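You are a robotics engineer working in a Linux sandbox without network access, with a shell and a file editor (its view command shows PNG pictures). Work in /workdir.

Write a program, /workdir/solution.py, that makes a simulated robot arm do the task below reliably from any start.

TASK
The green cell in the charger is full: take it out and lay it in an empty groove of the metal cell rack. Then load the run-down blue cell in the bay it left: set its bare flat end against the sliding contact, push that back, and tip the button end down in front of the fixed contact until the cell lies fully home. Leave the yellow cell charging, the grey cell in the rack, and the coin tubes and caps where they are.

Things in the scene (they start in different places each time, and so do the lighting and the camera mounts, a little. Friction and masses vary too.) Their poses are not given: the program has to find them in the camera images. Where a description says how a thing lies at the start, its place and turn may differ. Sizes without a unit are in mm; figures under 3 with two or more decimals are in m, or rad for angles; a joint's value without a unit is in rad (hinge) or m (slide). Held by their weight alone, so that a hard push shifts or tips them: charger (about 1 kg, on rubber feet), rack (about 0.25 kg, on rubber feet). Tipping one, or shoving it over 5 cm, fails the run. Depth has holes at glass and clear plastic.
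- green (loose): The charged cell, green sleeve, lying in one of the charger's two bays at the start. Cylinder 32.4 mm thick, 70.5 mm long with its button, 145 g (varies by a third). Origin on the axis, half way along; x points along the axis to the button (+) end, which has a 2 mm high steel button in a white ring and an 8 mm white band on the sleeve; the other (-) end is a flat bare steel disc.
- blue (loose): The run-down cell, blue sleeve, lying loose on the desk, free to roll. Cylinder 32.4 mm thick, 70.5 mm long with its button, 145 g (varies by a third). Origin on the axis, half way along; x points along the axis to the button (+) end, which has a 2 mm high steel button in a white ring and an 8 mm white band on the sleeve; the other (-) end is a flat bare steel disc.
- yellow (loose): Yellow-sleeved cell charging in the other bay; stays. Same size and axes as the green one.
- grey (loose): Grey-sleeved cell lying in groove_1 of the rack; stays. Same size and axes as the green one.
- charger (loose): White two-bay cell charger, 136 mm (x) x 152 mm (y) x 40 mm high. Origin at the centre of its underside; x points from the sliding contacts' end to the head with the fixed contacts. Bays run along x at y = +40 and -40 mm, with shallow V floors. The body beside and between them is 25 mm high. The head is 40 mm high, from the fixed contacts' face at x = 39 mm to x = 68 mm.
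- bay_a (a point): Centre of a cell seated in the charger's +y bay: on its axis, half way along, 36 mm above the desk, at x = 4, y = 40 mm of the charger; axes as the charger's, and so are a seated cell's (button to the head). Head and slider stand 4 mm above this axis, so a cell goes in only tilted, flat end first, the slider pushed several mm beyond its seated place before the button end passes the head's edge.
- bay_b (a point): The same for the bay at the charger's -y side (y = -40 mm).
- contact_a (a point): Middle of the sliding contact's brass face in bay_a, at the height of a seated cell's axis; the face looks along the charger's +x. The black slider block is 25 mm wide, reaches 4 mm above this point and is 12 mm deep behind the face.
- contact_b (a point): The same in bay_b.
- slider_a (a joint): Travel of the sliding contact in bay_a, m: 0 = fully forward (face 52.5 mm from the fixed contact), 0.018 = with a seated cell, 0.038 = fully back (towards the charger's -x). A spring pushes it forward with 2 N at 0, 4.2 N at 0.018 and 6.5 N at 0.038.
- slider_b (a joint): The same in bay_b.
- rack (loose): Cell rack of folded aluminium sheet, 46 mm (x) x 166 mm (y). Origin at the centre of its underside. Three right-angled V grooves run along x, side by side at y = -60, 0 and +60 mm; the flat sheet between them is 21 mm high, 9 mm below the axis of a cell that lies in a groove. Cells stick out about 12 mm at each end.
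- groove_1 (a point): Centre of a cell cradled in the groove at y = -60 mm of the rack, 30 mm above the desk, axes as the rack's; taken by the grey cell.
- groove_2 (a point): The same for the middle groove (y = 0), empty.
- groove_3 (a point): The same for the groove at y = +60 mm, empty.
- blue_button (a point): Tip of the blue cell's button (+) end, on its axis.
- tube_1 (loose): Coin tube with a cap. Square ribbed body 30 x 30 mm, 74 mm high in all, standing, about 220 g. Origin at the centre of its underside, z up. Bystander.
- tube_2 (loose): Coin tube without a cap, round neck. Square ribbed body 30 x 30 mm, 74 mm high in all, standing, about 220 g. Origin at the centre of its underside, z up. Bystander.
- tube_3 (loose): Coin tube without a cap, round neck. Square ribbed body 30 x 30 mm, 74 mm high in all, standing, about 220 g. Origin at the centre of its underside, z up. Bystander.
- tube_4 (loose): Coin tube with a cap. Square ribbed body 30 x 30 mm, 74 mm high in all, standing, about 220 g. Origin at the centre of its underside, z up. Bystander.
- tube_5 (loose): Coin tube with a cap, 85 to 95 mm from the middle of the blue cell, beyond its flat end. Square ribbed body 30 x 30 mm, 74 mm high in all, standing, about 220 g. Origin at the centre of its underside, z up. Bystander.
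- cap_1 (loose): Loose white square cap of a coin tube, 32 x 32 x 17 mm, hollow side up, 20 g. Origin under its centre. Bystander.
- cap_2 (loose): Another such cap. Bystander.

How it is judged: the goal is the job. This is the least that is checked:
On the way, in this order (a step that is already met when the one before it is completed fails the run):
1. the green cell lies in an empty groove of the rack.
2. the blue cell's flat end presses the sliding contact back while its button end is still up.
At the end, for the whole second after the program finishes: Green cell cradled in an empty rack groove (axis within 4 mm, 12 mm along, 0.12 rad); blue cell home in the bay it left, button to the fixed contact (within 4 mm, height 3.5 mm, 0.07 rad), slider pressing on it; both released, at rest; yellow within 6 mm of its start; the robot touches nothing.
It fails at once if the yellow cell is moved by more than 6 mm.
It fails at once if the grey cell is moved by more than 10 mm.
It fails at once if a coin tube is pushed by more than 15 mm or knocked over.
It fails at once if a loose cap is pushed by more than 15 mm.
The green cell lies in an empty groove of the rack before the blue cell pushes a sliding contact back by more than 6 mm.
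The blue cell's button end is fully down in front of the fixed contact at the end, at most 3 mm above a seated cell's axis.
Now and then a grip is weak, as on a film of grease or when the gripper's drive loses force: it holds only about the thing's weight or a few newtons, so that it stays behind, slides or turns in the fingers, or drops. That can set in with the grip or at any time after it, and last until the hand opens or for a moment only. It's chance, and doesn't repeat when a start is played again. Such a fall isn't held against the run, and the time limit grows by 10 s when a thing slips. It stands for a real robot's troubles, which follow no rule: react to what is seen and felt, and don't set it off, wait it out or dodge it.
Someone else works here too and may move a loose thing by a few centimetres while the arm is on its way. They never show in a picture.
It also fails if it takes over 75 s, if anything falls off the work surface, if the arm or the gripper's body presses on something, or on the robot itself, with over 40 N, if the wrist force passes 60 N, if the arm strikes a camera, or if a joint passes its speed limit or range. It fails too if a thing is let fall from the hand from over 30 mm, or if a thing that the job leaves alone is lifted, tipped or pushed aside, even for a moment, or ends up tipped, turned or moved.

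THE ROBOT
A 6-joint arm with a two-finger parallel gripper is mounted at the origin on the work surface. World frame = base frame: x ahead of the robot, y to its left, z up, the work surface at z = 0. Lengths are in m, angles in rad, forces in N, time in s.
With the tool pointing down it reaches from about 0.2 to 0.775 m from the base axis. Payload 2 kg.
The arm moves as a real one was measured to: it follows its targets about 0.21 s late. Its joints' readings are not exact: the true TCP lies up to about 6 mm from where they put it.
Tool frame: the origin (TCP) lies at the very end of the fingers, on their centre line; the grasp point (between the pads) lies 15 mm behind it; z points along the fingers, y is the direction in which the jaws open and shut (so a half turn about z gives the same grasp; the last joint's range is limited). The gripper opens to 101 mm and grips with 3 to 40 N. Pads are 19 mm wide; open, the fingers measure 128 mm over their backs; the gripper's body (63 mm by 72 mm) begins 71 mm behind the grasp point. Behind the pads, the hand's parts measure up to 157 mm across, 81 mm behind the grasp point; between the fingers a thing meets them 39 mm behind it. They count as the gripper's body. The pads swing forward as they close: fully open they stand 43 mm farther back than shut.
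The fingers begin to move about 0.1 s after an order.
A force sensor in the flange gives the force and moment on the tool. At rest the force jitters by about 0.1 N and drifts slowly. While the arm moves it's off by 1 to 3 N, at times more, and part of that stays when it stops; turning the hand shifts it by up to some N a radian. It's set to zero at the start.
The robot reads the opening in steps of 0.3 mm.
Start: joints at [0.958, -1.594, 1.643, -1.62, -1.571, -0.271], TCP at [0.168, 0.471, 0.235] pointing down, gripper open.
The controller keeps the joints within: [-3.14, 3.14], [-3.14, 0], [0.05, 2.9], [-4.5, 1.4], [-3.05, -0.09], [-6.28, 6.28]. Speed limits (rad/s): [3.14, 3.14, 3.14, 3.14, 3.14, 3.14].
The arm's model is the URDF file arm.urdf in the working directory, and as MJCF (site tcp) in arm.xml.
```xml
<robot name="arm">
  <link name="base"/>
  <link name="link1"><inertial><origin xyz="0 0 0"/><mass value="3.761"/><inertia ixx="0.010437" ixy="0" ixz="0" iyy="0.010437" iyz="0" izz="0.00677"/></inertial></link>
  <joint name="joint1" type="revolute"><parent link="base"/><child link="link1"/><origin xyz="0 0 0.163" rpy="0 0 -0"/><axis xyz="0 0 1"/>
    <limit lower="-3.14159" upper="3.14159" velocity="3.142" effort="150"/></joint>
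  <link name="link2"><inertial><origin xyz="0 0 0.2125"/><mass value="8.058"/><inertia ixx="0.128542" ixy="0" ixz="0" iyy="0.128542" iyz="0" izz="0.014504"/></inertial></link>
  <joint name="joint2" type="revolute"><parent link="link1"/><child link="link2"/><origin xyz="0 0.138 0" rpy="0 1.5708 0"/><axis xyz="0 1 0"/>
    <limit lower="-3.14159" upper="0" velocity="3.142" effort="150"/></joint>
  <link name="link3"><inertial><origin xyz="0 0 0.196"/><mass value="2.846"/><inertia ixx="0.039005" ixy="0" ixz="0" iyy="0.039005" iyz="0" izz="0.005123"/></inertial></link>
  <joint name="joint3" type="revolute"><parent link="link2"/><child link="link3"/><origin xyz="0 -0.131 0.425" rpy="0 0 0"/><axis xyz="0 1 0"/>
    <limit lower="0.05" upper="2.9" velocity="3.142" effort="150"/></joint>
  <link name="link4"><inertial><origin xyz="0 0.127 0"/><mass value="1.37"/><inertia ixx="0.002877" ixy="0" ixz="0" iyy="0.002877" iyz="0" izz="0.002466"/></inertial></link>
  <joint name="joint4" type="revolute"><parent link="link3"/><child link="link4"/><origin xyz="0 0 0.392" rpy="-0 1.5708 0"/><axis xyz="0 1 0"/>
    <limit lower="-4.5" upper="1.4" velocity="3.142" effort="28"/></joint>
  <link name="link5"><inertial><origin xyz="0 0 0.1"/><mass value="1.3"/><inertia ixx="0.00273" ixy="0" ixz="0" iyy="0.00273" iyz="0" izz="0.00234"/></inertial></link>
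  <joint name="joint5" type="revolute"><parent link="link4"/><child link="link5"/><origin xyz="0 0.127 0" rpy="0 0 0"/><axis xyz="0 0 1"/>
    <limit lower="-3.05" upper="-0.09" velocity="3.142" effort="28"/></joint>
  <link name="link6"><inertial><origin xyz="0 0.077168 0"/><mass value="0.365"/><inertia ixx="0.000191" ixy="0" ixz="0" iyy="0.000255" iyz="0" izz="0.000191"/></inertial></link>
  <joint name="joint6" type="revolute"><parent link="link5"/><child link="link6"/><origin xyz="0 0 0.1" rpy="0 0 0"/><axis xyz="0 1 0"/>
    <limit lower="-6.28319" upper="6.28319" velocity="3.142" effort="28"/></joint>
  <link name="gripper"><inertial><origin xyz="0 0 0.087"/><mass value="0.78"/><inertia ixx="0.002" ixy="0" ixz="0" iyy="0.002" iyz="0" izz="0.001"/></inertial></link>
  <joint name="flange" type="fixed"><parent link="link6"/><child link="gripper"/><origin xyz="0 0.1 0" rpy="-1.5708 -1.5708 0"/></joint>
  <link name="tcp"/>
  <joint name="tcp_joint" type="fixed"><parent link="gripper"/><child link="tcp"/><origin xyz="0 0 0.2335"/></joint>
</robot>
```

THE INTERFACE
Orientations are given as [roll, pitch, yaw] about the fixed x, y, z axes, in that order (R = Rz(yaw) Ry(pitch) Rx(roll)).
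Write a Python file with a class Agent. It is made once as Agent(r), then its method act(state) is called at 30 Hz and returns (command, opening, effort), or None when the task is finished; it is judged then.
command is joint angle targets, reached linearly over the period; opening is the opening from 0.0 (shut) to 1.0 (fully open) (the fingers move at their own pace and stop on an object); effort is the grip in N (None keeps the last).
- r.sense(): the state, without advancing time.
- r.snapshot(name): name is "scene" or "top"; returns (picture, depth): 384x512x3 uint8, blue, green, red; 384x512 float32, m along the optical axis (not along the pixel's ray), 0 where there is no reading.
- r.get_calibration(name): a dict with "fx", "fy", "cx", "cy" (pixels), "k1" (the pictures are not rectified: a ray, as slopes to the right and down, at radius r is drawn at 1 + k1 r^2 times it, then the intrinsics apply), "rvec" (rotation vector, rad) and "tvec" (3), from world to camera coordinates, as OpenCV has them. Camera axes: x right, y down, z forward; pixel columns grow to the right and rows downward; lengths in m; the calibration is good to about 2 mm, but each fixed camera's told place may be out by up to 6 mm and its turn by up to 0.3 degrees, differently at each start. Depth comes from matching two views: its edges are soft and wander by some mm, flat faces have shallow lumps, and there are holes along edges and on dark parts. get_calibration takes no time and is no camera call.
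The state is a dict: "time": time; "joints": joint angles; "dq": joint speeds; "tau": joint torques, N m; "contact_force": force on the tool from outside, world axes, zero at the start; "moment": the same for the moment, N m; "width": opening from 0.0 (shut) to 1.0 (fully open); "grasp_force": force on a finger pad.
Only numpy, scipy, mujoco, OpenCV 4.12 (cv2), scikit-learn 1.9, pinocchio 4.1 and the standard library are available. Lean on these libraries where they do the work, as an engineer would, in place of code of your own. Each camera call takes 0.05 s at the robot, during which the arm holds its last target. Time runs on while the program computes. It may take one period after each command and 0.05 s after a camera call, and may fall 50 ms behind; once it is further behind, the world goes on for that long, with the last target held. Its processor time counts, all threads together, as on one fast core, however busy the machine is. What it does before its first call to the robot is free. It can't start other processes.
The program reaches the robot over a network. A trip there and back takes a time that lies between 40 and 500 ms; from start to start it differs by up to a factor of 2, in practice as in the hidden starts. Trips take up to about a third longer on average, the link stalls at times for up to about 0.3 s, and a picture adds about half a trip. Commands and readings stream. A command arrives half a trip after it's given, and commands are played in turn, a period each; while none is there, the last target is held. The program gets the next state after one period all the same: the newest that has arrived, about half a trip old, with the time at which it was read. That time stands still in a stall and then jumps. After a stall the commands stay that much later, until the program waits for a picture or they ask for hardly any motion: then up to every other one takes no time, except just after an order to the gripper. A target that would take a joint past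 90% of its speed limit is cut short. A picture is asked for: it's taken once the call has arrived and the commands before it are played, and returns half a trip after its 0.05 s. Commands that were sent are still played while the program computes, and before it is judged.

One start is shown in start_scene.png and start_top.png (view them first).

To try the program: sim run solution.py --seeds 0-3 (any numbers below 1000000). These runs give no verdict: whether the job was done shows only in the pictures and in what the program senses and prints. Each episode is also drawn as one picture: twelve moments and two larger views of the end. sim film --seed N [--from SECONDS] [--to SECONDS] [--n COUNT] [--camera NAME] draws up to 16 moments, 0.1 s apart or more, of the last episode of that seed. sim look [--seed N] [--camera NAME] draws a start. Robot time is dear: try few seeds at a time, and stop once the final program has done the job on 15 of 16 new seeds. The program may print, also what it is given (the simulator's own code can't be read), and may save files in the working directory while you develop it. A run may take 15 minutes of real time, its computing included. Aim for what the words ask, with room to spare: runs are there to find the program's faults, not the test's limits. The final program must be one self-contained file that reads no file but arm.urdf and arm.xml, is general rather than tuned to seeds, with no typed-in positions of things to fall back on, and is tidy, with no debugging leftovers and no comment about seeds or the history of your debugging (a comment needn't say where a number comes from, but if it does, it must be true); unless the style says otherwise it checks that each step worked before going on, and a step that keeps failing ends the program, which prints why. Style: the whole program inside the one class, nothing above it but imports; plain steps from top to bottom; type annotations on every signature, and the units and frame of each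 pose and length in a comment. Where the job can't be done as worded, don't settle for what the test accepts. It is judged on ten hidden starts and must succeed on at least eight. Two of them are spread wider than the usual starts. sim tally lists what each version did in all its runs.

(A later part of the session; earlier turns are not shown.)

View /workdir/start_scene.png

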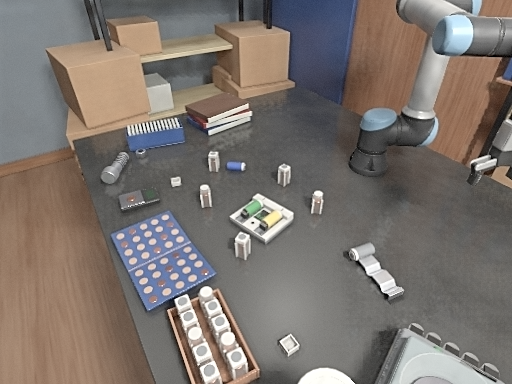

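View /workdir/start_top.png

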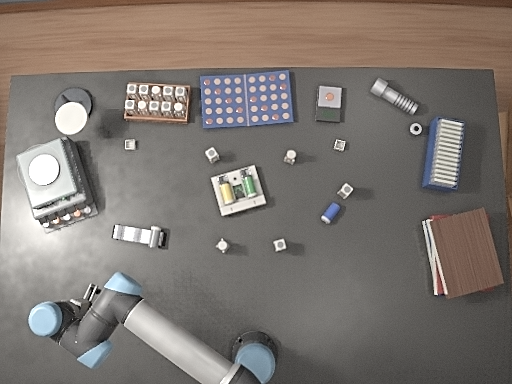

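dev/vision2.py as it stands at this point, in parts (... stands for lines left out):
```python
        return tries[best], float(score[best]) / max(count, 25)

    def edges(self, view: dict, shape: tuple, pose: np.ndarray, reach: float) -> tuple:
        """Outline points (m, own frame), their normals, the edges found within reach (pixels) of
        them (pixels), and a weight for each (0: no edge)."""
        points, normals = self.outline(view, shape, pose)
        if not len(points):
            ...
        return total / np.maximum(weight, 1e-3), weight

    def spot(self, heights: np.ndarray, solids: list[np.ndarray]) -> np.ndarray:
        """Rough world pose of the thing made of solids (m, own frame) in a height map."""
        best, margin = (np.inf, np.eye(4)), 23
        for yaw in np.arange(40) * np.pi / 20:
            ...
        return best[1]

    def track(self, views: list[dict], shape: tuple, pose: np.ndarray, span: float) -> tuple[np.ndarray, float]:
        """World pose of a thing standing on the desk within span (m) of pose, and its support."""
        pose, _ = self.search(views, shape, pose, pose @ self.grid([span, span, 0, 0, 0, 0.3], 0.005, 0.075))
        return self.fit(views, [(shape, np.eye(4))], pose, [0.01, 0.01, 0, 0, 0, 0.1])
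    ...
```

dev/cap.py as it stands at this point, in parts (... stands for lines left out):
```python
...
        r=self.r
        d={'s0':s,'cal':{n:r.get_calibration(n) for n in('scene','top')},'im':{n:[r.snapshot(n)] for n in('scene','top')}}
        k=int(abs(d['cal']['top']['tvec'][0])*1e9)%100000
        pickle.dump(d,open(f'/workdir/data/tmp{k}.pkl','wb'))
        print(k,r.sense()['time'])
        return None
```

```bash
cd /workdir; cat > solution.py <<'E'
"""Move the green cell from the charger to the rack, then load the blue cell in its bay."""
from collections.abc import Callable, Generator, Iterator
from itertools import product
from typing import Any

import cv2
import mujoco
import numpy as np
from numpy.typing import ArrayLike
from scipy.interpolate import CubicSpline
from scipy.spatial.transform import Rotation


class Agent:
    """Plays the steps of job() one control period at a time.

    Poses are 4x4 matrices in m. "World" is the base frame as the top camera sees it: the scene
    camera and the arm are both lined up with it before anything is touched. A cell's frame has
    x towards its button and z as near to up as it can be.
    """

    RATE = 30  # Hz
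    TRIES = 4  # per cell
    RADIUS, HALF = 0.0162, 0.03525  # m: a cell's radius and half its length
    BAYS = np.array([[0.004, 0.04, 0.036], [0.004, -0.04, 0.036]])  # m, charger frame
    GROOVES = np.array([[0, -0.06, 0.03], [0, 0, 0.03], [0, 0.06, 0.03]])  # m, rack frame
    SLIDER_FACE, SLIDER_TOP = -0.0135, 0.040  # m, charger frame: x with no travel, and z
    STROKE = 0.101  # m between the open pads
    GRIP = 35.0  # N
    TRAVEL_Z = 0.125  # m, world: TCP height at which a held cell clears the coin tubes
    LEAN = 0.55  # rad: tilt of the hand for pictures, and of a cell entering a bay
    REACH = 0.80  # m from the base axis within which things are looked for
    MAP_CORNER, MAP_STEP, MAP_SIZE = np.array([-0.1, -0.8]), 0.005, (200, 320)  # m, world; m; cells
    ON_DESK = (0.01, 0.01, 0, 0, 0, 0.1)  # m, rad, own frame: play of a thing that stands level

    class Setback(Exception):
        """A step did not work; the message says why."""

    def __init__(self, r: Any) -> None:
        cv2.setNumThreads(1)
        self.robot = r
        self.model = mujoco.MjModel.from_xml_path("arm.xml")
        self.data = mujoco.MjData(self.model)
        self.cameras: dict[str, dict] = {}
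        self.views: list[dict] = []  # the latest pictures: top, then scene
        self.state: dict = {}
        self.joints = np.zeros(0)  # rad, as last commanded
        self.opening, self.effort = self.STROKE, self.GRIP  # m, N, as last commanded
        self.offset = np.zeros(3)  # m, world: the true TCP less the one the joints give
        self.charger, self.rack = np.eye(4), np.eye(4)  # world
        self.cells: dict[str, np.ndarray] = {}  # world: where each cell was last known to be
        self.bay = self.BAYS[0]  # m, charger frame: the green cell's bay
        self.held: np.ndarray | None = None  # tool frame: the cell in the hand
        self.held_width = 0.0  # m between the pads on that cell
        self.steps = self.job()

    def act(self, state: dict) -> tuple[np.ndarray, float, float] | None:
        """Advance the job by one period."""
        self.state = state
        if not len(self.joints):
            self.joints = np.array(state["joints"])
        try:
            next(self.steps)
        except StopIteration:
            return None
        except self.Setback as why:
            self.say(f"giving up: {why}")
            return None
        return self.joints, self.opening / self.STROKE, self.effort

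    def say(self, text: str) -> None:
        """Print a line of progress."""
        print(f"{self.state['time']:5.1f} s  {text}")

    # ------------------------------------------------------------------ the job

    def job(self) -> Iterator[None]:
        """All steps, in order."""
        self.survey()
        yield from self.align_hand()
        yield from self.transfer("green", self.lay_in_rack, self.lies_in_rack)
        yield from self.transfer("blue", self.load_in_bay, self.lies_home)
        self.say("done")

    def survey(self) -> None:
        """Find everything from the start pose and line the scene camera up with the top one."""
        self.cameras = {name: self.load_camera(name) for name in ("top", "scene")}
        self.look()
        top, scene = self.views
        heights = self.height_map()
        self.charger, charger_seen = self.track([top], self.charger_model(), self.spot(heights, self.charger_solids()), 0.02)
        self.rack, rack_seen = self.track([top], self.rack_model(), self.spot(heights, self.rack_solids()), 0.02)
        if min(charger_seen, rack_seen) < 0.5:
            raise self.Setback("the charger or the rack cannot be made out")
        seats = [self.charger @ self.pose(bay) for bay in self.BAYS]
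        self.bay = self.BAYS[np.argmax([self.sample(top["green"], self.project(top, seat, self.barrel())[None]).mean() for seat in seats])]
        self.cells["green"] = self.charger @ self.pose(self.bay)
        self.cells["blue"] = self.find_cell([top], "blue")

        loaded = self.charger_model() + self.cell_model("green", self.pose(self.bay))
        seen, _ = self.search([scene], loaded, self.charger, self.charger @ self.grid([0.03, 0.03, 0, 0, 0, 0], 0.002))
        scene["pose"] = scene["pose"] @ seen @ np.linalg.inv(self.charger)
        everything = ([(shape, self.charger @ at) for shape, at in loaded]
                      + [(shape, self.rack @ at) for shape, at in self.rack_model()]
                      + self.cell_model("blue", self.cells["blue"]))
        mount = np.linalg.inv(scene["pose"])  # world: the scene camera
        moved, _ = self.fit([scene], [(shape, scene["pose"] @ at) for shape, at in everything], mount, [0.006] * 3 + [0.004] * 3)
        self.cameras["scene"]["pose"] = scene["pose"] @ moved @ scene["pose"]

    def align_hand(self) -> Iterator[None]:
        """Show the shut hand to both cameras beside the charger to learn where it really is."""
        self.opening = 0.0
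        for aside in (0.09, 0.13, 0.05):  # m from the charger's middle
            yield from self.peek(self.charger, aside=aside)
            told = self.tool(self.state["joints"])
            seen, _ = self.search(self.views, self.hand_model(), told, told @ self.grid([0.021] * 3 + [0] * 3, 0.003))
            seen, support = self.fit(self.views, self.hand_model(), seen, [0.006] * 3 + [0] * 3)
            if support > 0.45:
                self.offset = seen[:3, 3] - told[:3, 3]
                self.say(f"hand lined up: it is {np.round(self.offset * 1000, 1)} mm from where it was told")
                return
        raise self.Setback("the hand cannot be made out in the pictures")

    def transfer(self, tint: str, place: Callable[[], Iterator[None]], arrived: Callable[[np.ndarray], bool]) -> Iterator[None]:
        """Pick a cell up from wherever it lies and place it, until it is seen to have arrived."""
        if tint == "blue":
            yield from self.peek(self.cells[tint])
        for attempt in range(self.TRIES + 1):
            cell = yield from self.locate(tint, settle=attempt > 0)
            if arrived(cell):
                self.say(f"the {tint} cell is in place")
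                return
            if attempt == self.TRIES:
                break
            try:
                yield from self.pick(tint, cell)
                yield from place()
            except self.Setback as why:
                self.say(f"{tint} cell: {why}")
                yield from self.recover(tint)
            yield from self.peek(self.cells[tint])
        raise self.Setback(f"the {tint} cell is not in place after {self.TRIES} tries")

    def locate(self, tint: str, settle: bool) -> Generator[None, None, np.ndarray]:
        """World pose of a cell, from a clear view of it; with settle, once it has stopped."""
        for attempt in range(12):
            self.refresh()
            try:
                cell = self.find_cell(self.views, tint)
            except self.Setback:
                if attempt > 3:
                    raise
                yield from self.peek(self.cells[tint], aside=0.15 * (attempt % 2 + 1))
                continue
            shift = np.linalg.norm(cell[:3, 3] - self.cells[tint][:3, 3])  # m
            self.cells[tint] = cell
            if shift > 0.06:
                yield from self.peek(cell)
            elif shift > 0.008 or (settle and attempt > 0 and shift > 0.003):
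                yield from self.wait(0.2)
                self.look()
            else:
                return cell
        raise self.Setback(f"the {tint} cell does not come to rest")

    def pick(self, tint: str, cell: np.ndarray) -> Iterator[None]:
        """Grasp the cell that lies at cell (world) and lift it to travel height."""
        seat = self.charger @ self.pose(self.bay)
        model, anchor = self.cell_model(tint), cell
        if tint == "green" and self.near(cell, seat, [0.007, 0.005, 0.006], 0.17):
            cell, model, anchor = seat, self.charger_model(), self.charger
        grasp, self.opening, width = self.plan_grasp(cell)
        hover = grasp @ self.pose([0, 0, -0.045])
        yield from self.move(self.raised(hover))
        yield from self.move(hover, 0.12)
        yield from self.check_unmoved(model, anchor)
        yield from self.move(grasp, 0.05, guard=12)
        self.opening, self.effort = 0.0, 10.0
        yield from self.wait_for_fingers()
        self.effort = self.GRIP
        yield from self.wait(0.2)
        if abs(self.width() - width) > 0.004:
            raise self.Setback(f"the fingers closed to {self.width() * 1000:.0f} mm")
        self.held, self.held_width = np.linalg.inv(grasp) @ cell, self.width()
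        yield from self.move(self.pose([0, 0, 0.025]) @ grasp, 0.04, guard=25)
        yield from self.move(self.raised(grasp), 0.14)
        if width > 2.5 * self.RADIUS:
            raise self.Setback("it could only be taken by its ends")

    def lay_in_rack(self) -> Iterator[None]:
        """Lay the held green cell in the empty groove with more room, the way the grey one lies."""
        yield from self.present("green", self.rack @ self.pose(self.GROOVES[1]))
        obstacles = self.obstacles(self.cell_pose(), with_rack=False)
        seats = [self.rack @ self.pose(groove) for groove in self.GROOVES[1:]]
        seat = max(seats, key=lambda at: self.clearance(self.holding(at), 0.044, 2 * self.RADIUS, obstacles))
        hover = self.holding(self.pose([0, 0, 0.035]) @ seat)
        yield from self.move(self.raised(hover))
        yield from self.move(hover, 0.12)
        yield from self.check_unmoved(self.rack_model(), self.rack)
        self.check_grip("green")
        yield from self.put_down("green", seat)

    def load_in_bay(self) -> Iterator[None]:
        """Set the held blue cell against the slider, push that back, and tip the cell home."""
        yield from self.present("blue", self.charger @ self.pose(self.bay))
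        entry = self.holding(self.in_bay(-0.006, self.LEAN, 0.026))
        hover = self.pose([0, 0, 0.035]) @ entry
        yield from self.move(self.raised(hover))
        yield from self.move(hover, 0.12)
        yield from self.check_unmoved(self.charger_model(), self.charger)
        self.check_grip("blue")
        yield from self.move(entry, 0.035, guard=12)
        yield from self.move(self.holding(self.in_bay(0.027, self.LEAN, 0.026)), 0.03, guard=16)
        yield from self.wait_for_arm()
        self.look()
        self.check_grip("blue")
        tipping = [self.holding(self.in_bay(0.027, tilt, 0.026)) for tilt in np.linspace(self.LEAN, 0, 9)]
        yield from self.follow(tipping, 1.5, guard=18)
        # The spring takes the cell the last 3 mm to the fixed contact when the fingers open.
        yield from self.put_down("blue", self.charger @ self.pose(self.bay - [0.003, 0, 0]))

    def in_bay(self, travel: float, tilt: float, rim: float) -> np.ndarray:
        """World pose of a cell tilted by tilt (rad) whose flat end holds the slider back by travel
        (m) and has its lowest point at height rim (m)."""
        x = self.SLIDER_FACE - travel + (self.SLIDER_TOP - rim) * np.tan(tilt)  # m, charger frame
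        return self.charger @ self.pose([x, self.bay[1], rim], pitch=-tilt) @ self.pose([self.HALF, 0, self.RADIUS])

    def lies_in_rack(self, cell: np.ndarray) -> bool:
        """Whether a cell (world) is cradled in a groove that was empty, either way round."""
        return any(self.near(cell, self.rack @ self.pose(groove, yaw), [0.009, 0.004, 0.006], 0.17)
                   for groove, yaw in product(self.GROOVES[1:], (0, np.pi)))

    def lies_home(self, cell: np.ndarray) -> bool:
        """Whether a cell (world) is seated in the bay."""
        return self.near(cell, self.charger @ self.pose(self.bay), [0.006, 0.004, 0.005], 0.15)

    def recover(self, tint: str) -> Iterator[None]:
        """After a setback, get the hand clear and empty; a cell still in it is laid on the desk."""
        if self.held is not None:
            self.cells[tint] = self.cell_pose()
        held, self.held = self.held, None
        yield from self.wait(0.4)
        if held is None and self.opening == 0:
            self.opening = self.width() + 0.012
            yield from self.wait_for_fingers()
        yield from self.move(self.raised(self.tool()), 0.08)
        if held is None or self.width() < 0.02:
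            return
        self.held, self.held_width = held, self.width()
        try:
            yield from self.peek(self.tool(), aside=0.0)
            self.held = self.find_held(tint)
            seat = self.pose([*self.free_spot(), self.RADIUS], self.heading(self.cell_pose()))
            # The hand stays near upright even if the cell has turned in it: the desk levels the cell.
            tilt = np.arcsin(self.held[2, 0])
            rest = np.clip(-tilt, -0.6, 0.6) + tilt  # rad
            seat = self.pose([0, 0, self.HALF * abs(np.sin(rest)) + self.RADIUS * (np.cos(rest) - 1)]) @ seat @ self.pose(pitch=rest)
            yield from self.move(self.raised(self.holding(seat)))
            yield from self.move(self.holding(self.pose([0, 0, 0.03]) @ seat), 0.1)
            yield from self.put_down(tint, seat)
        except self.Setback as why:
            self.say(f"{tint} cell: {why}")
            yield from self.wait(0.4)
            if self.width() > 0.02 and self.cell_pose()[2, 3] > 0.045:
                raise
            self.cells[tint], self.held = self.cell_pose(), None
            self.opening = self.width() + 0.012
            yield from self.wait_for_fingers()
            yield from self.move(self.raised(self.tool()), 0.1)

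    # ------------------------------------------------------------------ parts of steps

    def peek(self, target: np.ndarray, aside: float = 0.06, then: np.ndarray | None = None) -> Iterator[None]:
        """Take pictures with the hand aside (m) of a target (world), leaning so that the arm is
        out of the top camera's way. then is the tool pose (world) that comes next, if known."""
        x, y = target[:2, 3]
        away = np.arctan2(y, x) - np.interp(np.hypot(x, y), [0.55, 0.72], [0.85, 1.7])  # rad, world
        tool = (self.pose([x, y, self.TRAVEL_Z], away) @ self.pose([aside, 0, 0], pitch=self.LEAN)
                @ np.diag([1.0, -1, -1, 1]))
        yield from self.move(self.nearer_way(tool, self.tool() if then is None else then))
        yield from self.wait_for_arm()
        self.look()

    def present(self, tint: str, seat: np.ndarray) -> Iterator[None]:
        """Bring the held cell near its seat (world); see how it sits and where things stand now."""
        yield from self.peek(seat, then=self.holding(seat))
        self.refresh()
        held = self.find_held(tint)
        if abs(held[0, 3]) > 0.026 or abs(held[2, 0]) > 0.2 or held[2, 3] < self.held[2, 3] - 0.003:
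            raise self.Setback("it sits badly in the fingers")
        self.held = held

    def check_grip(self, tint: str) -> None:
        """Make sure from the latest pictures that the held cell has not slid or turned."""
        if not self.near(self.find_held(tint), self.held, [0.005, 0.005, 0.005], 0.15):
            raise self.Setback("it has slipped in the fingers")

    def check_unmoved(self, model: list[tuple], pose: np.ndarray) -> Iterator[None]:
        """Take a last look that a thing is still at pose (world)."""
        yield from self.wait_for_arm()
        self.look()
        _, before = self.search(self.views, model, pose, pose @ self.grid([0.003, 0.003, 0, 0, 0, 0], 0.003))
        _, after = self.search(self.views, model, pose, pose @ self.grid([0.05, 0.05, 0, 0, 0, 0.2], 0.005, 0.1))
        if after > max(before + 0.15, 0.3):
            raise self.Setback("what the hand was making for has been moved")

    def put_down(self, tint: str, seat: np.ndarray) -> Iterator[None]:
        """Lower the held cell onto its seat (world) by touch, let go, and rise."""
        start = self.holding(self.pose([0, 0, 0.004]) @ seat)
        yield from self.move(start, 0.03, guard=14)
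        yield from self.wait_for_arm()
        free = self.state["contact_force"][2]  # N, world
        depth, stamp = 0.0, -1.0  # m below the start; s
        while self.state["contact_force"][2] - free < 6:
            if depth > 0.013:
                raise self.Setback("nothing was felt where it should come to rest")
            if self.state["time"] > stamp:  # No progress while the link is stalled.
                depth, stamp = depth + 0.004 / self.RATE, self.state["time"]
            self.joints = self.solve(self.pose([0, 0, -depth]) @ start, self.joints)
            yield
            if self.width() < self.held_width - 0.003:
                break
        self.joints = np.array(self.state["joints"])
        self.cells[tint], self.held = self.cell_pose(), None
        yield from self.wait(0.2)
        self.opening = self.held_width + 0.012
        yield from self.wait_for_fingers()
        yield from self.move(self.raised(self.tool()), 0.11)

    # ------------------------------------------------------------------ planning

    def plan_grasp(self, cell: np.ndarray) -> tuple[np.ndarray, float, float]:
        """Tool pose (world), opening (m) and expected width (m) for a cell (world): across its
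        middle if there is room, else nearer an end, else by its two ends."""
        obstacles = self.obstacles(cell)
        options = [(abs(along) / 8 + (0.058 - opening) / 10 + (0.007 - deep) / 3, along, 0.0, deep, opening, 2 * self.RADIUS)
                   for along, deep, opening in product((0, -0.01, 0.01, -0.02, 0.02), (0.007, 0.004), (0.058, 0.048, 0.041))]
        options += [(0.007, 0.0, np.pi / 2, 0.007, opening, 2 * self.HALF) for opening in (0.088, 0.081)]
        plans = []
        for cost, along, turn, deep, opening, width in options:  # m, but for turn (rad)
            tool = cell @ self.pose([along, 0, -deep - self.setback(width)], turn) @ np.diag([1.0, -1, -1, 1])
            room = min(self.clearance(tool, opening, width, obstacles), 0.003)
            plans.append((room - cost, self.nearer_way(tool, self.tool()), opening, width))
        return max(plans, key=lambda plan: plan[0])[1:]

    def obstacles(self, cell: np.ndarray, with_rack: bool = True) -> np.ndarray:
        """Points (m, world) on top of all that stands on the desk, but for the cell at cell."""
        heights = self.height_map()
        index = np.argwhere(heights > 0.014)
        points = np.c_[self.MAP_CORNER + self.MAP_STEP * index, heights[tuple(index.T)]]
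        for pose, half in ((cell, (0.046, 0.024)), (self.charger, (0.078, 0.086)), (self.rack, (0.044, 0.093))):
            points = points[(np.abs(self.carry(np.linalg.inv(pose), points)[:, :2]) > half).any(1)]
        known = [(self.charger, self.box(np.linspace(-68, 68, 20), np.linspace(-76, 76, 22), (25,))),
                 (self.charger, self.box(np.linspace(39, 68, 5), np.linspace(-76, 76, 22), (40,))),
                 (self.charger, self.box(np.linspace(-44, 39, 12), (-14, 0, 14), (52,)) + [0, -self.bay[1], 0]),
                 (self.rack, self.box(np.linspace(-35, 35, 11), (-75, -60, -45), (46,)))]
        if with_rack:
            known.append((self.rack, self.box(np.linspace(-23, 23, 8), np.linspace(-83, 83, 24), (21,))))
        return np.vstack([points] + [self.carry(pose, top) for pose, top in known])

    def clearance(self, tool: np.ndarray, opening: float, width: float, obstacles: np.ndarray) -> float:
        """Least distance (m; negative: overlap) from obstacles (world) to the hand as it comes down
        to tool (world) and closes from opening to width (m)."""
        x, y, z = self.carry(np.linalg.inv(tool), obstacles).T
        tip = -self.setback(width)  # m, tool frame
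        gaps = []
        for half_x, outer_y, end_z in ((0.0095, opening / 2 + 0.0135, tip), (0.011, opening / 2 + 0.030, tip - 0.035), (0.032, 0.045, -0.086)):
            gaps.append(np.maximum.reduce([np.abs(x) - half_x, np.abs(y) - outer_y, z - end_z]).min())
        return float(min(gaps))

    def free_spot(self) -> np.ndarray:
        """The nearest place (x, y in m, world) with room to lay a cell down and grasp it again."""
        free = (cv2.blur(self.height_map(), (3, 3)) < 0.010).astype(np.uint8)
        room = cv2.distanceTransform(free, cv2.DIST_L2, 3).ravel() * self.MAP_STEP
        spots = self.MAP_CORNER + self.MAP_STEP * np.indices(self.MAP_SIZE).reshape(2, -1).T
        radius = np.hypot(*spots.T)
        worth = 10 * np.minimum(room, 0.07) - np.linalg.norm(spots - self.tool()[:2, 3], axis=1)
        return spots[np.argmax(np.where((radius > 0.35) & (radius < 0.68) & (spots[:, 0] > 0.25), worth, -np.inf))]

    @staticmethod
    def setback(width: float) -> float:
        """How far (m) the fingertips stand behind the TCP at an opening (m); 55 mm links."""
        return 0.055 * (0.998 - np.sqrt(1 - (0.058 + width / 0.11) ** 2))

    def holding(self, cell: np.ndarray) -> np.ndarray:
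        """Tool pose (world) that puts the held cell at cell (world)."""
        return cell @ np.linalg.inv(self.held)

    def cell_pose(self) -> np.ndarray:
        """World pose of the held cell."""
        return self.tool(self.state["joints"]) @ self.held

    def raised(self, tool: np.ndarray) -> np.ndarray:
        """A tool pose (world) taken straight up or down to travel height."""
        return self.pose([0, 0, self.TRAVEL_Z - tool[2, 3]]) @ tool

    def nearer_way(self, tool: np.ndarray, other: np.ndarray) -> np.ndarray:
        """A tool pose or its half turn, whichever is nearer to the other tool pose (world)."""
        return tool if tool[:2, 1] @ other[:2, 1] >= 0 else tool @ self.pose(yaw=np.pi)

    # ------------------------------------------------------------------ motion

    def tool(self, joints: np.ndarray | None = None) -> np.ndarray:
        """World pose of the TCP at joints (rad), by default the commanded ones."""
        self.data.qpos[:] = self.joints if joints is None else joints
        mujoco.mj_kinematics(self.model, self.data)
        tool = np.eye(4)
        tool[:3, :3] = self.data.site("tcp").xmat.reshape(3, 3)
        tool[:3, 3] = self.data.site("tcp").xpos + self.offset
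        return tool

    def solve(self, tool: np.ndarray, joints: np.ndarray) -> np.ndarray:
        """Joints (rad) near the given ones that put the TCP at tool (world)."""
        jacobian = np.zeros((6, 6))
        for _ in range(20):
            now = self.tool(joints)
            error = np.r_[tool[:3, 3] - now[:3, 3], Rotation.from_matrix(tool[:3, :3] @ now[:3, :3].T).as_rotvec()]
            if np.abs(error).max() < 1e-6 and 0.15 < joints[2] < 2.85:
                return joints
            mujoco.mj_comPos(self.model, self.data)
            mujoco.mj_jacSite(self.model, self.data, jacobian[:3], jacobian[3:], self.model.site("tcp").id)
            joints = joints + np.linalg.solve(jacobian, error)
        raise self.Setback("a pose is out of the arm's reach")

    def move(self, goal: np.ndarray, speed: float = 0.3, guard: float = np.inf) -> Iterator[None]:
        """Take the TCP straight to goal (world) at a mean speed (m/s); for guard see follow()."""
        ends = []  # place (m), lean of the hand (rotation vector, rad), spin about it (rad); world
        for tool in (self.tool(), goal):
            lean = Rotation.align_vectors(tool[:3, 2], [0, 0, -1])[0]
            ends.append(np.r_[tool[:3, 3], lean.as_rotvec(), self.heading(lean.as_matrix().T @ tool[:3, :3])])
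        start, end = ends
        spin = (end[6] - start[6] + np.pi) % (2 * np.pi) - np.pi
        if abs(self.joints[5] - spin) > 4.5:  # The long way round keeps the last joint in range.
            spin -= 2 * np.pi * np.sign(spin)
        end[6] = start[6] + spin
        path = [self.nudges(knot[None, :6])[0] @ self.pose(yaw=knot[6]) @ np.diag([1.0, -1, -1, 1])
                for knot in np.linspace(start, end, 12)]
        yield from self.follow(path, np.linalg.norm(end[:3] - start[:3]) / speed, guard)

    def follow(self, path: list[np.ndarray], seconds: float, guard: float = np.inf) -> Iterator[None]:
        """Run smoothly along tool poses (world). Stops with a setback if the held cell is lost or
        the force on the tool changes by more than guard (N)."""
        knots = [self.joints]
        for tool in path[1:]:
            knots.append(self.solve(tool, knots[-1]))
        curve = CubicSpline(np.linspace(0, 1, len(knots)), knots)
        steepest = np.abs(np.diff(knots, axis=0)).max() * (len(knots) - 1)  # rad per whole path
        free = self.state["contact_force"].copy()  # N, world
        for t in np.linspace(0, 1, int(max(seconds, steepest / 1.15, 0.4) * self.RATE) + 1)[1:]:
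            self.joints = curve(t ** 3 * (10 - 15 * t + 6 * t * t))
            yield
            if self.held is not None and self.width() < self.held_width - 0.003:
                raise self.Setback("it has slipped out of the fingers")
            if np.linalg.norm(self.state["contact_force"] - free) > guard:
                self.joints = np.array(self.state["joints"])
                raise self.Setback("the hand met something")

    def wait(self, seconds: float) -> Iterator[None]:
        """Hold the last command."""
        for _ in range(round(seconds * self.RATE)):
            yield

    def wait_for_arm(self) -> Iterator[None]:
        """Hold until the arm has caught up with its command."""
        for _ in range(self.RATE):
            if np.abs(self.state["joints"] - self.joints).max() < 0.0007:
                return
            yield

    def wait_for_fingers(self) -> Iterator[None]:
        """Hold until the fingers have acted on an order and stand still."""
        yield from self.wait(0.25)
        width, since = self.width(), self.state["time"]  # m, s
        while self.state["time"] - since < 0.15:
            yield
            if abs(self.width() - width) > 0.0005:
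                width, since = self.width(), self.state["time"]

    def width(self) -> float:
        """The gap between the pads (m)."""
        return self.state["width"] * self.STROKE

    # ------------------------------------------------------------------ finding things

    def look(self) -> None:
        """Take a picture with each camera."""
        self.views = [self.make_view(name, *self.robot.snapshot(name)) for name in ("top", "scene")]
        self.state = self.robot.sense()

    def refresh(self) -> None:
        """Follow the charger and the rack, if the latest pictures show them well."""
        for name, model in (("charger", self.charger_model()), ("rack", self.rack_model())):
            pose = getattr(self, name)
            seen, support = self.fit(self.views, model, pose, self.ON_DESK)
            if support > 0.6 and self.near(seen, pose, [0.002] * 3, 0.02):
                continue
            seen, support = self.track(self.views, model, pose, 0.06)
            if support > 0.5 and not self.near(seen, pose, [0.002] * 3, 0.02):
                self.say(f"the {name} has moved by {np.linalg.norm((seen - pose)[:3, 3]) * 1000:.0f} mm")
                setattr(self, name, seen)

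    def track(self, views: list[dict], model: list[tuple], pose: np.ndarray, span: float) -> tuple[np.ndarray, float]:
        """World pose of a thing standing on the desk within span (m) of pose, and its support."""
        pose, _ = self.search(views, model, pose, pose @ self.grid([span, span, 0, 0, 0, 0.3], 0.005, 0.075))
        return self.fit(views, model, pose, self.ON_DESK)

    def find_cell(self, views: list[dict], tint: str) -> np.ndarray:
        """World pose of the loose cell of a tint, wherever it lies."""
        model, top = self.cell_model(tint), views[0]
        mask = top[tint] > 80
        mask[::2], mask[:, ::2] = False, False
        spots = self.cloud(top, mask) - [0, 0, 0.012]  # m, world: about on the axis
        spots = spots[(spots[:, 2] < 0.07) & (np.hypot(*spots[:, :2].T) < self.REACH + 0.03)]
        if not len(spots):
            raise self.Setback(f"the {tint} cell is nowhere to be seen")
        found = []
        for yaw in np.arange(12) * np.pi / 12:
            tries = np.tile(self.pose(yaw=yaw), (len(spots), 1, 1))
            tries[:, :3, 3] = spots + 0.006 * tries[0, :3, 0]
            found.append(self.search([top], model, self.pose([0.5, 0, 1.0], yaw), tries))
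        cell, score = max(found, key=lambda result: result[1])
        if score < 0.45:
            raise self.Setback(f"the {tint} cell is nowhere to be seen")
        loose = (0.01, 0.01, 0.01, 0, 0.2, 0.2)  # m, rad, cell frame
        if len(views) > 1:
            cell, _ = self.search(views, model, cell, cell @ self.grid([0.004, 0.004, 0.02, 0, 0.6, 0.15], 0.004, 0.15))
        cell, _ = self.fit(views, model, cell, loose if len(views) > 1 else self.ON_DESK)
        # The white band lies beyond one end of the sleeve.
        ways = np.stack([cell, cell @ self.pose([-0.012, 0, 0], np.pi)])
        band = self.box((27, 30), (-6, 0, 6), (15,))
        cell = ways[np.argmax(self.sample(top["light"], self.project(top, ways, band)).mean(1))]
        if len(views) == 1 or (cell[2, 3] < self.RADIUS + 0.008 and abs(cell[2, 0]) < 0.25):
            return self.fit(views, model, self.pose([*cell[:2, 3], self.RADIUS], self.heading(cell)), self.ON_DESK)[0]
        return self.pose(cell[:3, 3], self.heading(cell), -np.arcsin(cell[2, 0]))

    def find_held(self, tint: str) -> np.ndarray:
        """Pose of the held cell in the tool frame. The pads leave it free to slide along and out
        of them and to turn between them; what is within the pictures' noise is left as it was."""
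        model, tool = self.cell_model(tint), self.tool(self.state["joints"])
        before = tool @ self.held
        _, unmoved = self.search(self.views, model, before, before @ self.grid([0.003, 0.002, 0.002, 0, 0, 0], 0.002))
        cell, best = self.search(self.views, model, before, before @ self.grid([0.032, 0, 0.012, 0, 0.9, 0], 0.004, 0.15))
        if best < unmoved + 0.05:
            cell = before
        cell, _ = self.fit(self.views, model, cell, [0.01, 0.002, 0.004, 0, 0.1, 0])
        shift = np.linalg.inv(before) @ cell
        if abs(shift[2, 3]) < 0.0035 and abs(shift[2, 0]) < 0.12:
            return self.held @ self.pose([shift[0, 3], 0, 0])
        return self.held @ self.pose([shift[0, 3], 0, shift[2, 3]], pitch=-np.arcsin(shift[2, 0]))

    def height_map(self) -> np.ndarray:
        """Heights (m) of what stands within reach, on a grid of MAP_STEP from MAP_CORNER whose
        first index is x and second is y (world)."""
        total, weight = np.zeros((2, self.MAP_SIZE[0] * self.MAP_SIZE[1]))
        for view, trust in zip(self.views, (1.0, 2.0)):
            points = self.cloud(view)
            index = np.rint((points[:, :2] - self.MAP_CORNER) / self.MAP_STEP).astype(int)
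            keep = ((index >= 0) & (index < self.MAP_SIZE)).all(1) & (points[:, 2] < 0.085)
            keep &= np.hypot(points[:, 0], points[:, 1]) < self.REACH + 0.08
            cells = np.ravel_multi_index(index[keep].T, self.MAP_SIZE)
            total += trust * np.bincount(cells, points[keep, 2], len(total))
            weight += trust * np.bincount(cells, None, len(total))
        total, weight = (cv2.GaussianBlur(layer.reshape(self.MAP_SIZE), (0, 0), 0.6) for layer in (total, weight))
        return (total / np.maximum(weight, 1e-3)).astype(np.float32)

    def spot(self, heights: np.ndarray, solids: list[np.ndarray]) -> np.ndarray:
        """Rough world pose of the thing made of solids (m, own frame) in a height map."""
        best, margin = (np.inf, np.eye(4)), 23
        for yaw in np.arange(40) * np.pi / 20:
            template = np.zeros((2 * margin + 1,) * 2, np.float32)
            for solid in sorted(solids, key=lambda part: part[:, 2].max()):
                cells = self.carry(self.pose(yaw=yaw), solid)[:, 1::-1] / self.MAP_STEP + margin
                cv2.fillConvexPoly(template, cv2.convexHull(np.rint(cells).astype(np.int32)), float(solid[:, 2].max()) - 0.005)
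            area = cv2.dilate((template > 0).astype(np.float32), np.ones((5, 5), np.uint8))
            misfit = (cv2.matchTemplate(heights ** 2, area, cv2.TM_CCORR) + np.sum(template ** 2)
                      - 2 * cv2.matchTemplate(heights, template, cv2.TM_CCORR)) / area.sum()
            value, _, corner, _ = cv2.minMaxLoc(misfit)
            if value < best[0]:
                centre = self.MAP_CORNER + self.MAP_STEP * (np.array(corner[::-1]) + margin)
                best = value, self.pose([*centre, 0], yaw)
        return best[1]

    # ------------------------------------------------------------------ models
    # A model is a list of (shape, its pose in the thing's frame). A shape is (tint, convex parts
    # that stand out in that tint, convex parts that may hide them), as corner points in m.

    def charger_solids(self) -> list[np.ndarray]:
        """The charger's body, head and cells (m, charger frame)."""
        return [self.box((-68, 68), (-76, 76), (2, 25)), self.box((39, 68), (-76, 76), (25, 40)), *map(self.barrel, self.BAYS)]

    def charger_model(self) -> list[tuple]:
        """The charger's outline and its top faces: the light decides which of them shows better."""
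        body, head, *cells = self.charger_solids()
        faces = [self.box((-68, 39), (-76, 76), (25,)), self.box((39, 68), (-76, 76), (40,))]
        return [(("light", parts, cells), np.eye(4)) for parts in ([body, head], faces)]

    def rack_solids(self) -> list[np.ndarray]:
        """The rack's facets and the grey cell (m, rack frame)."""
        folds = [(-83, 21), *((y + dy, z) for y in (-60, 0, 60) for dy, z in ((-14, 21), (0, 7), (14, 21))), (83, 21)]  # mm
        creases = [self.box((-23, 23), (y,), (z,)) for y, z in folds]
        return [np.vstack(pair) for pair in zip(creases, creases[1:])] + [self.barrel(self.GROOVES[0])]

    def rack_model(self) -> list[tuple]:
        """The outline of the rack with the grey cell."""
        return [(("light", self.rack_solids(), []), np.eye(4))]

    def cell_model(self, tint: str, at: np.ndarray = np.eye(4)) -> list[tuple]:
        """The coloured sleeve of a cell that lies at a pose in the thing's frame."""
        return [((tint, [self.barrel()], []), at)]

    def hand_model(self) -> list[tuple]:
        """The shut gripper's light housing and link plates (tool frame, read off close-ups)."""
        housing = np.vstack([self.box((-18.5, 18.5), (-32, 32), (-185, -137)), self.box((-14, 14), (-36.5, 36.5), (-185, -137))])
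        plates = [np.vstack([self.box((6 * x, 11 * x), (inner * y, outer * y), (z,))
                             for inner, outer, z in ((11, 27, -96), (12.5, 28.5, -51), (17, 24, -46))])
                  for x, y in product((-1, 1), (-1, 1))]
        return [(("light", [housing, *plates], []), np.eye(4))]

    # ------------------------------------------------------------------ matching models to pictures

    def search(self, views: list[dict], model: list[tuple], pose: np.ndarray, tries: np.ndarray) -> tuple[np.ndarray, float]:
        """The world pose among tries (all turned much like pose) at which a model's outline best
        meets the pictures' edges, and its score (at most 1)."""
        score, count = np.zeros(len(tries)), 0
        for view, (shape, at) in product(views, model):
            points, normals = self.outline(view, shape, pose @ at)
            if len(points) < 8:
                continue
            stride = 1 + len(points) // 60
            points, normals = self.carry(at, points[::stride]), normals[::stride].astype(np.float32)
            if ("slopes", shape[0]) not in view:
                view["slopes", shape[0]] = cv2.merge(np.gradient(cv2.GaussianBlur(view[shape[0]], (0, 0), 0.7))[::-1])
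            slopes = self.sample(view["slopes", shape[0]], self.project(view, tries, points))
            score += np.tanh((slopes[..., 0] * normals[:, 0] + slopes[..., 1] * normals[:, 1]) / 25).sum(1)
            count += len(points)
        best = int(np.argmax(score))
        return tries[best], float(score[best]) / max(count, 25)

    def fit(self, views: list[dict], model: list[tuple], pose: np.ndarray, spread: ArrayLike) -> tuple[np.ndarray, float]:
        """Refine a model's world pose until its outline meets the pictures' edges. spread is how
        far it may be out along and about its own axes (m, rad). Returns the pose and its support:
        the share of the outline that found an edge."""
        step = np.zeros(6)  # in units of spread
        for reach in (2.5, 2.0, 1.5):  # pixels
            probes = pose @ self.nudges((step + np.vstack([np.zeros(6), 0.01 * np.eye(6)])) * spread)
            rows, gaps, weights = [], [], []
            for view, (shape, at) in product(views, model):
                points, normals, found, weight = self.edges(view, shape, probes[0] @ at, reach)
                gap = ((found - self.project(view, probes @ at, points)) * normals).sum(-1)
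                rows.append((gap[0] - gap[1:]).T / 0.01)
                gaps.append(gap[0] + rows[-1] @ step)
                weights.append(weight)
            rows, gaps, weights = np.vstack(rows), np.concatenate(gaps), np.concatenate(weights)
            misses = np.zeros(len(gaps))
            for _ in range(5):
                weighted = rows.T * weights / (1 + (misses / 0.6) ** 2)
                step = np.linalg.solve(weighted @ rows + np.eye(6), weighted @ gaps)
                misses = gaps - rows @ step
        met = np.sum((weights > 0.2) & (np.abs(misses) < 1))
        return pose @ self.nudges((step * spread)[None])[0], float(met) / max(len(gaps), 25)

    def edges(self, view: dict, shape: tuple, pose: np.ndarray, reach: float) -> tuple:
        """Outline points (m, own frame), their normals, the edges found within reach (pixels) of
        them (pixels), and a weight for each (0: no edge)."""
        points, normals = self.outline(view, shape, pose)
        if not len(points):
            return points, normals, normals, np.zeros(0)
        pixels = self.project(view, pose, points)
        offsets = np.arange(-reach - 0.5, reach + 0.51, 0.125)
        lines = self.sample(view[shape[0]], pixels[:, None] + offsets[:, None] * normals[:, None], cv2.INTER_CUBIC)
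        rise = lines[:, 8:] - lines[:, :-8]
        peak = rise.argmax(1)
        inside = (peak > 0) & (peak < rise.shape[1] - 1)
        return points, normals, pixels + offsets[peak + 4, None] * normals, np.clip((rise.max(1) - 10) / 30, 0, 1) * inside

    def outline(self, view: dict, shape: tuple, pose: np.ndarray) -> tuple[np.ndarray, np.ndarray]:
        """Visible points on a shape's outline (m, own frame) and their inward normals (picture)."""
        tint, parts, covers = shape
        if tint == "light":
            loops = [part[cv2.convexHull(self.project(view, pose, part), returnPoints=False)[:, 0]] for part in parts + covers]
        else:  # A cell shows its tint on the half of its sleeve that faces the camera, up to the band.
            eye = np.linalg.inv(view["pose"] @ pose)[:3, 3]
            arc = np.arctan2(eye[2], eye[1]) + np.linspace(-np.pi / 2, np.pi / 2, 7)
            loops = [np.array([(x, self.RADIUS * np.cos(a), self.RADIUS * np.sin(a))
                               for x, turn in ((-self.HALF, arc), (self.HALF - 0.012, arc[::-1])) for a in turn])]
        polygons = [self.project(view, pose, loop) for loop in loops]
        points, normals = [], []
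        for index, (loop, polygon) in enumerate(zip(loops[:len(parts)], polygons)):
            sides = np.roll(polygon, -1, 0) - polygon
            lengths = np.linalg.norm(sides, axis=1) + 1e-6
            ends = np.cumsum(lengths)
            along = np.arange(0.75, ends[-1], 1.5)
            side = np.searchsorted(ends, along)
            back = ((ends[side] - along) / lengths[side])[:, None]
            spots = back * loop[side] + (1 - back) * np.roll(loop, -1, 0)[side]
            inward = (sides / lengths[:, None])[side, ::-1] * [-1, 1] * np.sign(cv2.contourArea(polygon, oriented=True))
            others = polygons[:index] + polygons[index + 1:]
            free = [all(cv2.pointPolygonTest(other, pixel, False) < 0 for other in others)
                    for pixel in (self.project(view, pose, spots) - inward).tolist()]
            points.append(spots[free])
            normals.append(inward[free])
        points, normals = np.vstack(points), np.vstack(normals)
        if not len(points):
            return points, normals
        nearest = self.sample(view["nearest"], self.project(view, pose, points)[None], cv2.INTER_NEAREST)[0]
        clear = nearest > self.carry(view["pose"] @ pose, points)[:, 2] - 0.07
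        return points[clear], normals[clear]

    # ------------------------------------------------------------------ cameras

    def load_camera(self, name: str) -> dict:
        """A camera's calibration, its camera-from-world pose (m) and the ray of each pixel."""
        camera = dict(self.robot.get_calibration(name))
        camera["pose"] = self.nudges(np.r_[camera["tvec"], camera["rvec"]][None])[0]
        matrix = np.array([[camera["fx"], 0, camera["cx"]], [0, camera["fy"], camera["cy"]], [0, 0, 1]])
        pixels = np.dstack(np.meshgrid(np.arange(512.0), np.arange(384.0))).reshape(-1, 1, 2)
        slopes = cv2.undistortPoints(pixels, matrix, np.array([camera["k1"], 0, 0, 0]))
        camera["rays"] = np.dstack([slopes.reshape(384, 512, 2), np.ones((384, 512))])
        return camera

    def make_view(self, name: str, picture: np.ndarray, depth: np.ndarray) -> dict:
        """A camera with its depth (m) and one image for each tint."""
        blue, green, red = cv2.split(picture.astype(np.float32))
        square = np.ones((3, 3), np.uint8)
        view = dict(self.cameras[name], depth=depth, light=0.11 * blue + 0.59 * green + 0.3 * red,
                    nearest=cv2.erode(np.where(depth > 0, depth, np.float32(9)), square))
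        gain = 3 * (130 / cv2.GaussianBlur(view["light"] + 10, (0, 0), 1.3)) ** 0.3  # lifts the shade
        for tint, excess in (("green", green - np.maximum(red, blue)), ("blue", blue - np.maximum(red, green))):
            unglared = cv2.morphologyEx(excess, cv2.MORPH_CLOSE, square)
            view[tint] = cv2.GaussianBlur(unglared * gain, (0, 0), 0.7)
        return view

    def project(self, view: dict, pose: np.ndarray, points: np.ndarray) -> np.ndarray:
        """Pixels (column, row) of points (m) given in the frame of one or many world poses."""
        seen = self.carry((view["pose"] @ pose).astype(np.float32), points.astype(np.float32))
        x, y = seen[..., 0] / seen[..., 2], seen[..., 1] / seen[..., 2]
        bend = 1 + view["k1"] * (x * x + y * y)
        return np.stack([view["fx"] * x * bend + view["cx"], view["fy"] * y * bend + view["cy"]], -1)

    def cloud(self, view: dict, mask: np.ndarray | bool = True) -> np.ndarray:
        """World points (m) of the masked pixels that have a depth reading."""
        mask = mask & (view["depth"] > 0)
        return self.carry(np.linalg.inv(view["pose"]), view["rays"][mask] * view["depth"][mask, None])

    @staticmethod
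    def sample(image: np.ndarray, pixels: np.ndarray, mode: int = cv2.INTER_LINEAR) -> np.ndarray:
        """An image's values at pixels (m, n, 2)."""
        return cv2.remap(image, pixels.astype(np.float32), None, mode, borderMode=cv2.BORDER_REPLICATE)

    # ------------------------------------------------------------------ geometry

    @staticmethod
    def pose(xyz: ArrayLike = (0, 0, 0), yaw: float = 0.0, pitch: float = 0.0) -> np.ndarray:
        """Pose at xyz (m), turned by Rz(yaw) Ry(pitch) (rad), in the caller's frame."""
        out = np.eye(4)
        out[:3, :3] = Rotation.from_euler("yz", [pitch, yaw]).as_matrix()
        out[:3, 3] = xyz
        return out

    @staticmethod
    def nudges(steps: np.ndarray) -> np.ndarray:
        """Poses (n, 4, 4) from rows of a shift (m) and a rotation vector (rad)."""
        out = np.tile(np.eye(4), (len(steps), 1, 1))
        out[:, :3, :3] = Rotation.from_rotvec(steps[:, 3:]).as_matrix()
        out[:, :3, 3] = steps[:, :3]
        return out

    def grid(self, spans: ArrayLike, step: float, turn: float = 0.1) -> np.ndarray:
        """Poses covering +-spans (x, y, z in m; about x, y, z in rad) at step (m) and turn (rad)."""
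        axes = [np.arange(-round(span / size), round(span / size) + 1) * size for span, size in zip(spans, [step] * 3 + [turn] * 3)]
        return self.nudges(np.stack(np.meshgrid(*axes), -1).reshape(-1, 6))

    @staticmethod
    def carry(pose: np.ndarray, points: np.ndarray) -> np.ndarray:
        """Points (n, 3; m) of a pose's frame, or of each of many poses, in the parent frame."""
        return points @ np.swapaxes(pose[..., :3, :3], -1, -2) + pose[..., None, :3, 3]

    @staticmethod
    def near(pose: np.ndarray, other: np.ndarray, shift: ArrayLike, turn: float) -> bool:
        """Whether pose is within shift (m, along other's axes) of other, x axes within turn (rad)."""
        between = np.linalg.inv(other) @ pose
        return bool((np.abs(between[:3, 3]) < shift).all() and between[0, 0] > np.cos(turn))

    @staticmethod
    def heading(pose: np.ndarray) -> float:
        """Direction of a pose's x axis seen from above (rad, world)."""
        return float(np.arctan2(pose[1, 0], pose[0, 0]))

    @staticmethod
    def box(xs: ArrayLike, ys: ArrayLike, zs: ArrayLike) -> np.ndarray:
        """All points (m) with the given coordinates (mm): the corners of a box, or a grid."""
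        return np.array(list(product(xs, ys, zs)), float) / 1000

    def barrel(self, centre: ArrayLike = (0, 0, 0)) -> np.ndarray:
        """Rim points (m) of a cell that lies along x at centre (m)."""
        return np.array([(x, self.RADIUS * np.cos(a), self.RADIUS * np.sin(a))
                         for x in (-self.HALF, self.HALF - 0.002) for a in np.arange(12) * np.pi / 6]) + centre
E
cat > dev/dbg.py <<'E'


import pickle, os
Base=Agent
def f5(T): return np.round(np.r_[T[:3,3]*1e3,np.degrees(np.arctan2(T[1,0],T[0,0])),np.degrees(np.arcsin(np.clip(T[2,0],-1,1)))],1).tolist()
class Agent(Base):
    def __init__(self,r):
        super().__init__(r); self.L=[]; self.S=[]; self.raw={}
    def make_view(self,name,p,d):
        self.raw[name]=(p,d); return super().make_view(name,p,d)
    def look(self):
        self.raw={}; super().look()
        self.S.append(dict(im=self.raw,s=self.state,held=self.held,charger=self.charger,rack=self.rack,cells=dict(self.cells),offset=self.offset,bay=self.bay))
    def find_held(self,t):
        h=super().find_held(t); self.say(f'  held change {f5(np.linalg.inv(self.held)@h)} look {len(self.S)-1}'); return h
    def find_cell(self,v,t):
        c=super().find_cell(v,t)
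        self.say(f'  {t} at {f5(c)} bay {f5(np.linalg.inv(self.charger@self.pose(self.bay))@c)} rack {f5(np.linalg.inv(self.rack)@c)} look {len(self.S)-1}'); return c
    def plan_grasp(self,c):
        g=super().plan_grasp(c); self.say(f'  grasp {f5(np.linalg.inv(c)@g[0])} {g[1:]}'); return g
    def put_down(self,t,seat):
        yield from super().put_down(t,seat); self.say(f'  touched at {f5(np.linalg.inv(seat)@self.cells[t])}')
    def dump(self):
        k=int(abs(self.robot.get_calibration('top')['tvec'][0])*1e9)%100000
        pickle.dump(dict(log=self.L,shots=self.S,cal={n:self.robot.get_calibration(n) for n in('scene','top')},scene=self.cameras['scene']['pose']),open(f'/workdir/data/tmp{k}.pkl','wb')); return k
    def act(self,s):
        if not self.L: print('KEY',int(abs(self.robot.get_calibration('top')['tvec'][0])*1e9)%100000)
        o=super().act(s); self.L.append((s,self.joints.copy(),self.opening,self.effort))
        if o is None or (len(self.L)>1 and np.linalg.norm(s['contact_force'])>55 and not getattr(self,'dumped',0)): self.dumped=1; self.dump()
        return o
E
cat > dev/go.sh <<'E'
cd /workdir; cat solution.py dev/dbg.py $2 > dev/run.py; sim run dev/run.py --seeds $1 > /tmp/o 2>&1; grep -v KEY /tmp/o
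awk '/^seed [0-9]+:/{s=$2; sub(":","",s)} /KEY/{print "mv data/tmp"$2".pkl data/r"s".pkl"}' /tmp/o | sh
E
cat > dev/off.py <<'E'
import sys,time; sys.path.insert(0,'dev')
from util import load
exec(open('solution.py').read()+open('dev/dbg.py').read())
np.set_printoptions(precision=1,suppress=True,linewidth=200)
class R:
    def __init__(s,D): s.D=D; s.k=0
    def get_calibration(s,n): return s.D['cal'][n]
    def snapshot(s,n): return s.D['shots'][s.k]['im'][n] if 'shots' in s.D else s.D['im'][n][0]
    def sense(s): return s.D['shots'][s.k]['s'] if 'shots' in s.D else s.D['s0']
def start(name,cls=Base):
    a=cls(R(load(name))); a.state=a.robot.sense(); a.joints=a.state['joints']; a.survey(); return a
def at(a,k):
    a.robot.k=k; sh=a.robot.D['shots'][k]; a.look(); a.joints=a.state['joints']
    for n in('held','charger','rack','offset','bay'): setattr(a,n,sh[n])
    a.cells=dict(sh['cells']); return a
def draw(a,v,model,pose,w=30,S=5):
    i=[x is v for x in a.views].index(True); im=a.robot.snapshot(('top','scene')[i])[0]
    c=a.project(v,pose,np.array([[0,0,0.]]))[0].astype(int)-w; c=np.clip(c,0,[512-2*w,384-2*w])
    t=cv2.resize(im[c[1]:c[1]+2*w,c[0]:c[0]+2*w],None,fx=S,fy=S,interpolation=cv2.INTER_CUBIC)
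    for shape,T in model:
        P,n=a.outline(v,shape,pose@T)
        for p in a.project(v,pose@T,P): cv2.circle(t,tuple(((p-c+.5)*S).astype(int)),1,(0,0,255),-1)
    return t
E
cat > dev/t5.py <<'E'
exec(open('dev/off.py').read())
for k in [0,1]+list(range(3,15)):
    t=time.process_time(); a=start(f's{k}'); t1=time.process_time(); a.look(); a.refresh(); t2=time.process_time()
    g=a.find_cell(a.views,'green'); b=a.find_cell(a.views,'blue'); t3=time.process_time()
    pg=a.plan_grasp(a.cells['green']); pb=a.plan_grasp(b)
    print(k,f5(np.linalg.inv(a.cells['green'])@g),f5(np.linalg.inv(a.cells['blue'])@b),pg[1:],f5(np.linalg.inv(b)@pb[0]),pb[1],np.diff([t,t1,t2,t3,time.process_time()])*1e3)
E
OMP_NUM_THREADS=1 python dev/t5.py
```

```text
0 [0.6, 0.3, 0.9, 0.1, 0.6] [0.9, 0.0, 0.0, 0.2, 0.0] (0.058, 0.0324) [0.0, 0.0, -10.4, 0.0, 0.0] 0.058 [898.   92.2  96.1 309.2]
1 [0.5, 0.6, -0.6, -0.1, -0.4] [-3.5, 0.2, 0.0, 0.3, 0.0] (0.058, 0.0324) [0.0, 0.0, -10.4, -180.0, 0.0] 0.058 [814.9 107.4 128.1 233. ]
3 [-1.2, -0.9, 0.2, -0.5, -1.6] [0.2, 0.4, 0.0, -1.0, 0.0] (0.058, 0.0324) [0.0, 0.0, -10.4, -0.0, 0.0] 0.058 [813.6 108.4 113.5 248.8]
4 [-0.1, 0.4, 0.8, 0.0, -0.7] [0.2, 0.8, 0.0, 3.3, 0.0] (0.058, 0.0324) [0.0, 0.0, -10.4, 0.0, 0.0] 0.058 [935.5 117.9 105.4 271.9]
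5 [-0.2, 0.5, 1.5, 0.1, -1.8] [0.2, -0.5, 0.0, -0.3, 0.0] (0.058, 0.0324) [-0.0, 0.0, -10.4, -0.0, 0.0] 0.058 [952.9  88.3 103.4 211.9]
6 [-1.4, -0.2, 1.0, 1.9, -5.0] [-0.6, -0.2, 0.0, -0.1, 0.0] (0.058, 0.0324) [0.0, -0.0, -10.4, -180.0, 0.0] 0.058 [657.8 114.3 105.8 211. ]
7 [0.1, -1.0, 0.7, -1.9, -1.2] [0.1, -0.1, 0.0, -0.1, 0.0] (0.058, 0.0324) [0.0, -0.0, -10.4, -180.0, 0.0] 0.058 [655.5 108.8  91.6 286. ]
8 [-0.9, -0.9, 0.3, -1.1, 0.8] [-0.8, -0.1, 0.0, -1.2, 0.0] (0.058, 0.0324) [-0.0, -0.0, -10.4, -180.0, 0.0] 0.058 [864.6  93.  112.5 278.1]
9 [0.5, 0.0, -0.5, 0.9, 1.5] [0.6, -0.2, 0.0, 0.9, 0.0] (0.058, 0.0324) [0.0, 0.0, -10.4, 0.0, 0.0] 0.058 [998.5 105.4  96.  214.2]
10 [-0.6, 0.2, 1.0, 1.1, -2.1] [0.2, -0.1, 0.0, 0.4, 0.0] (0.058, 0.0324) [-0.0, -0.0, -10.4, -0.0, 0.0] 0.058 [787.4  90.3  90.3 251.5]
11 [1.9, -0.0, 2.2, -1.8, 3.9] [-0.3, 0.4, 0.0, 0.4, 0.0] (0.058, 0.0324) [0.0, -0.0, -10.4, -180.0, 0.0] 0.058 [980.4 119.8 105.2 243.5]
12 [-0.1, -1.4, 1.8, -1.0, -0.4] [1.3, -0.6, 0.0, -2.0, 0.0] (0.058, 0.0324) [0.0, 0.0, -10.4, -0.0, 0.0] 0.058 [1042.9  121.9  126.2  271. ]
13 [1.2, -0.6, 3.2, -1.2, 3.1] [1.0, 0.7, 0.0, 3.1, 0.0] (0.058, 0.0324) [10.0, 0.0, -10.4, -180.0, 0.0] 0.058 [919.7 106.3 108.  275.6]
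14 [0.9, -0.4, -0.9, -0.6, 1.0] [-0.3, -0.1, 0.0, -1.6, 0.0] (0.058, 0.0324) [0.0, 0.0, -10.4, -180.0, 0.0] 0.058 [943.8  61.1  66.7 276. ]
```

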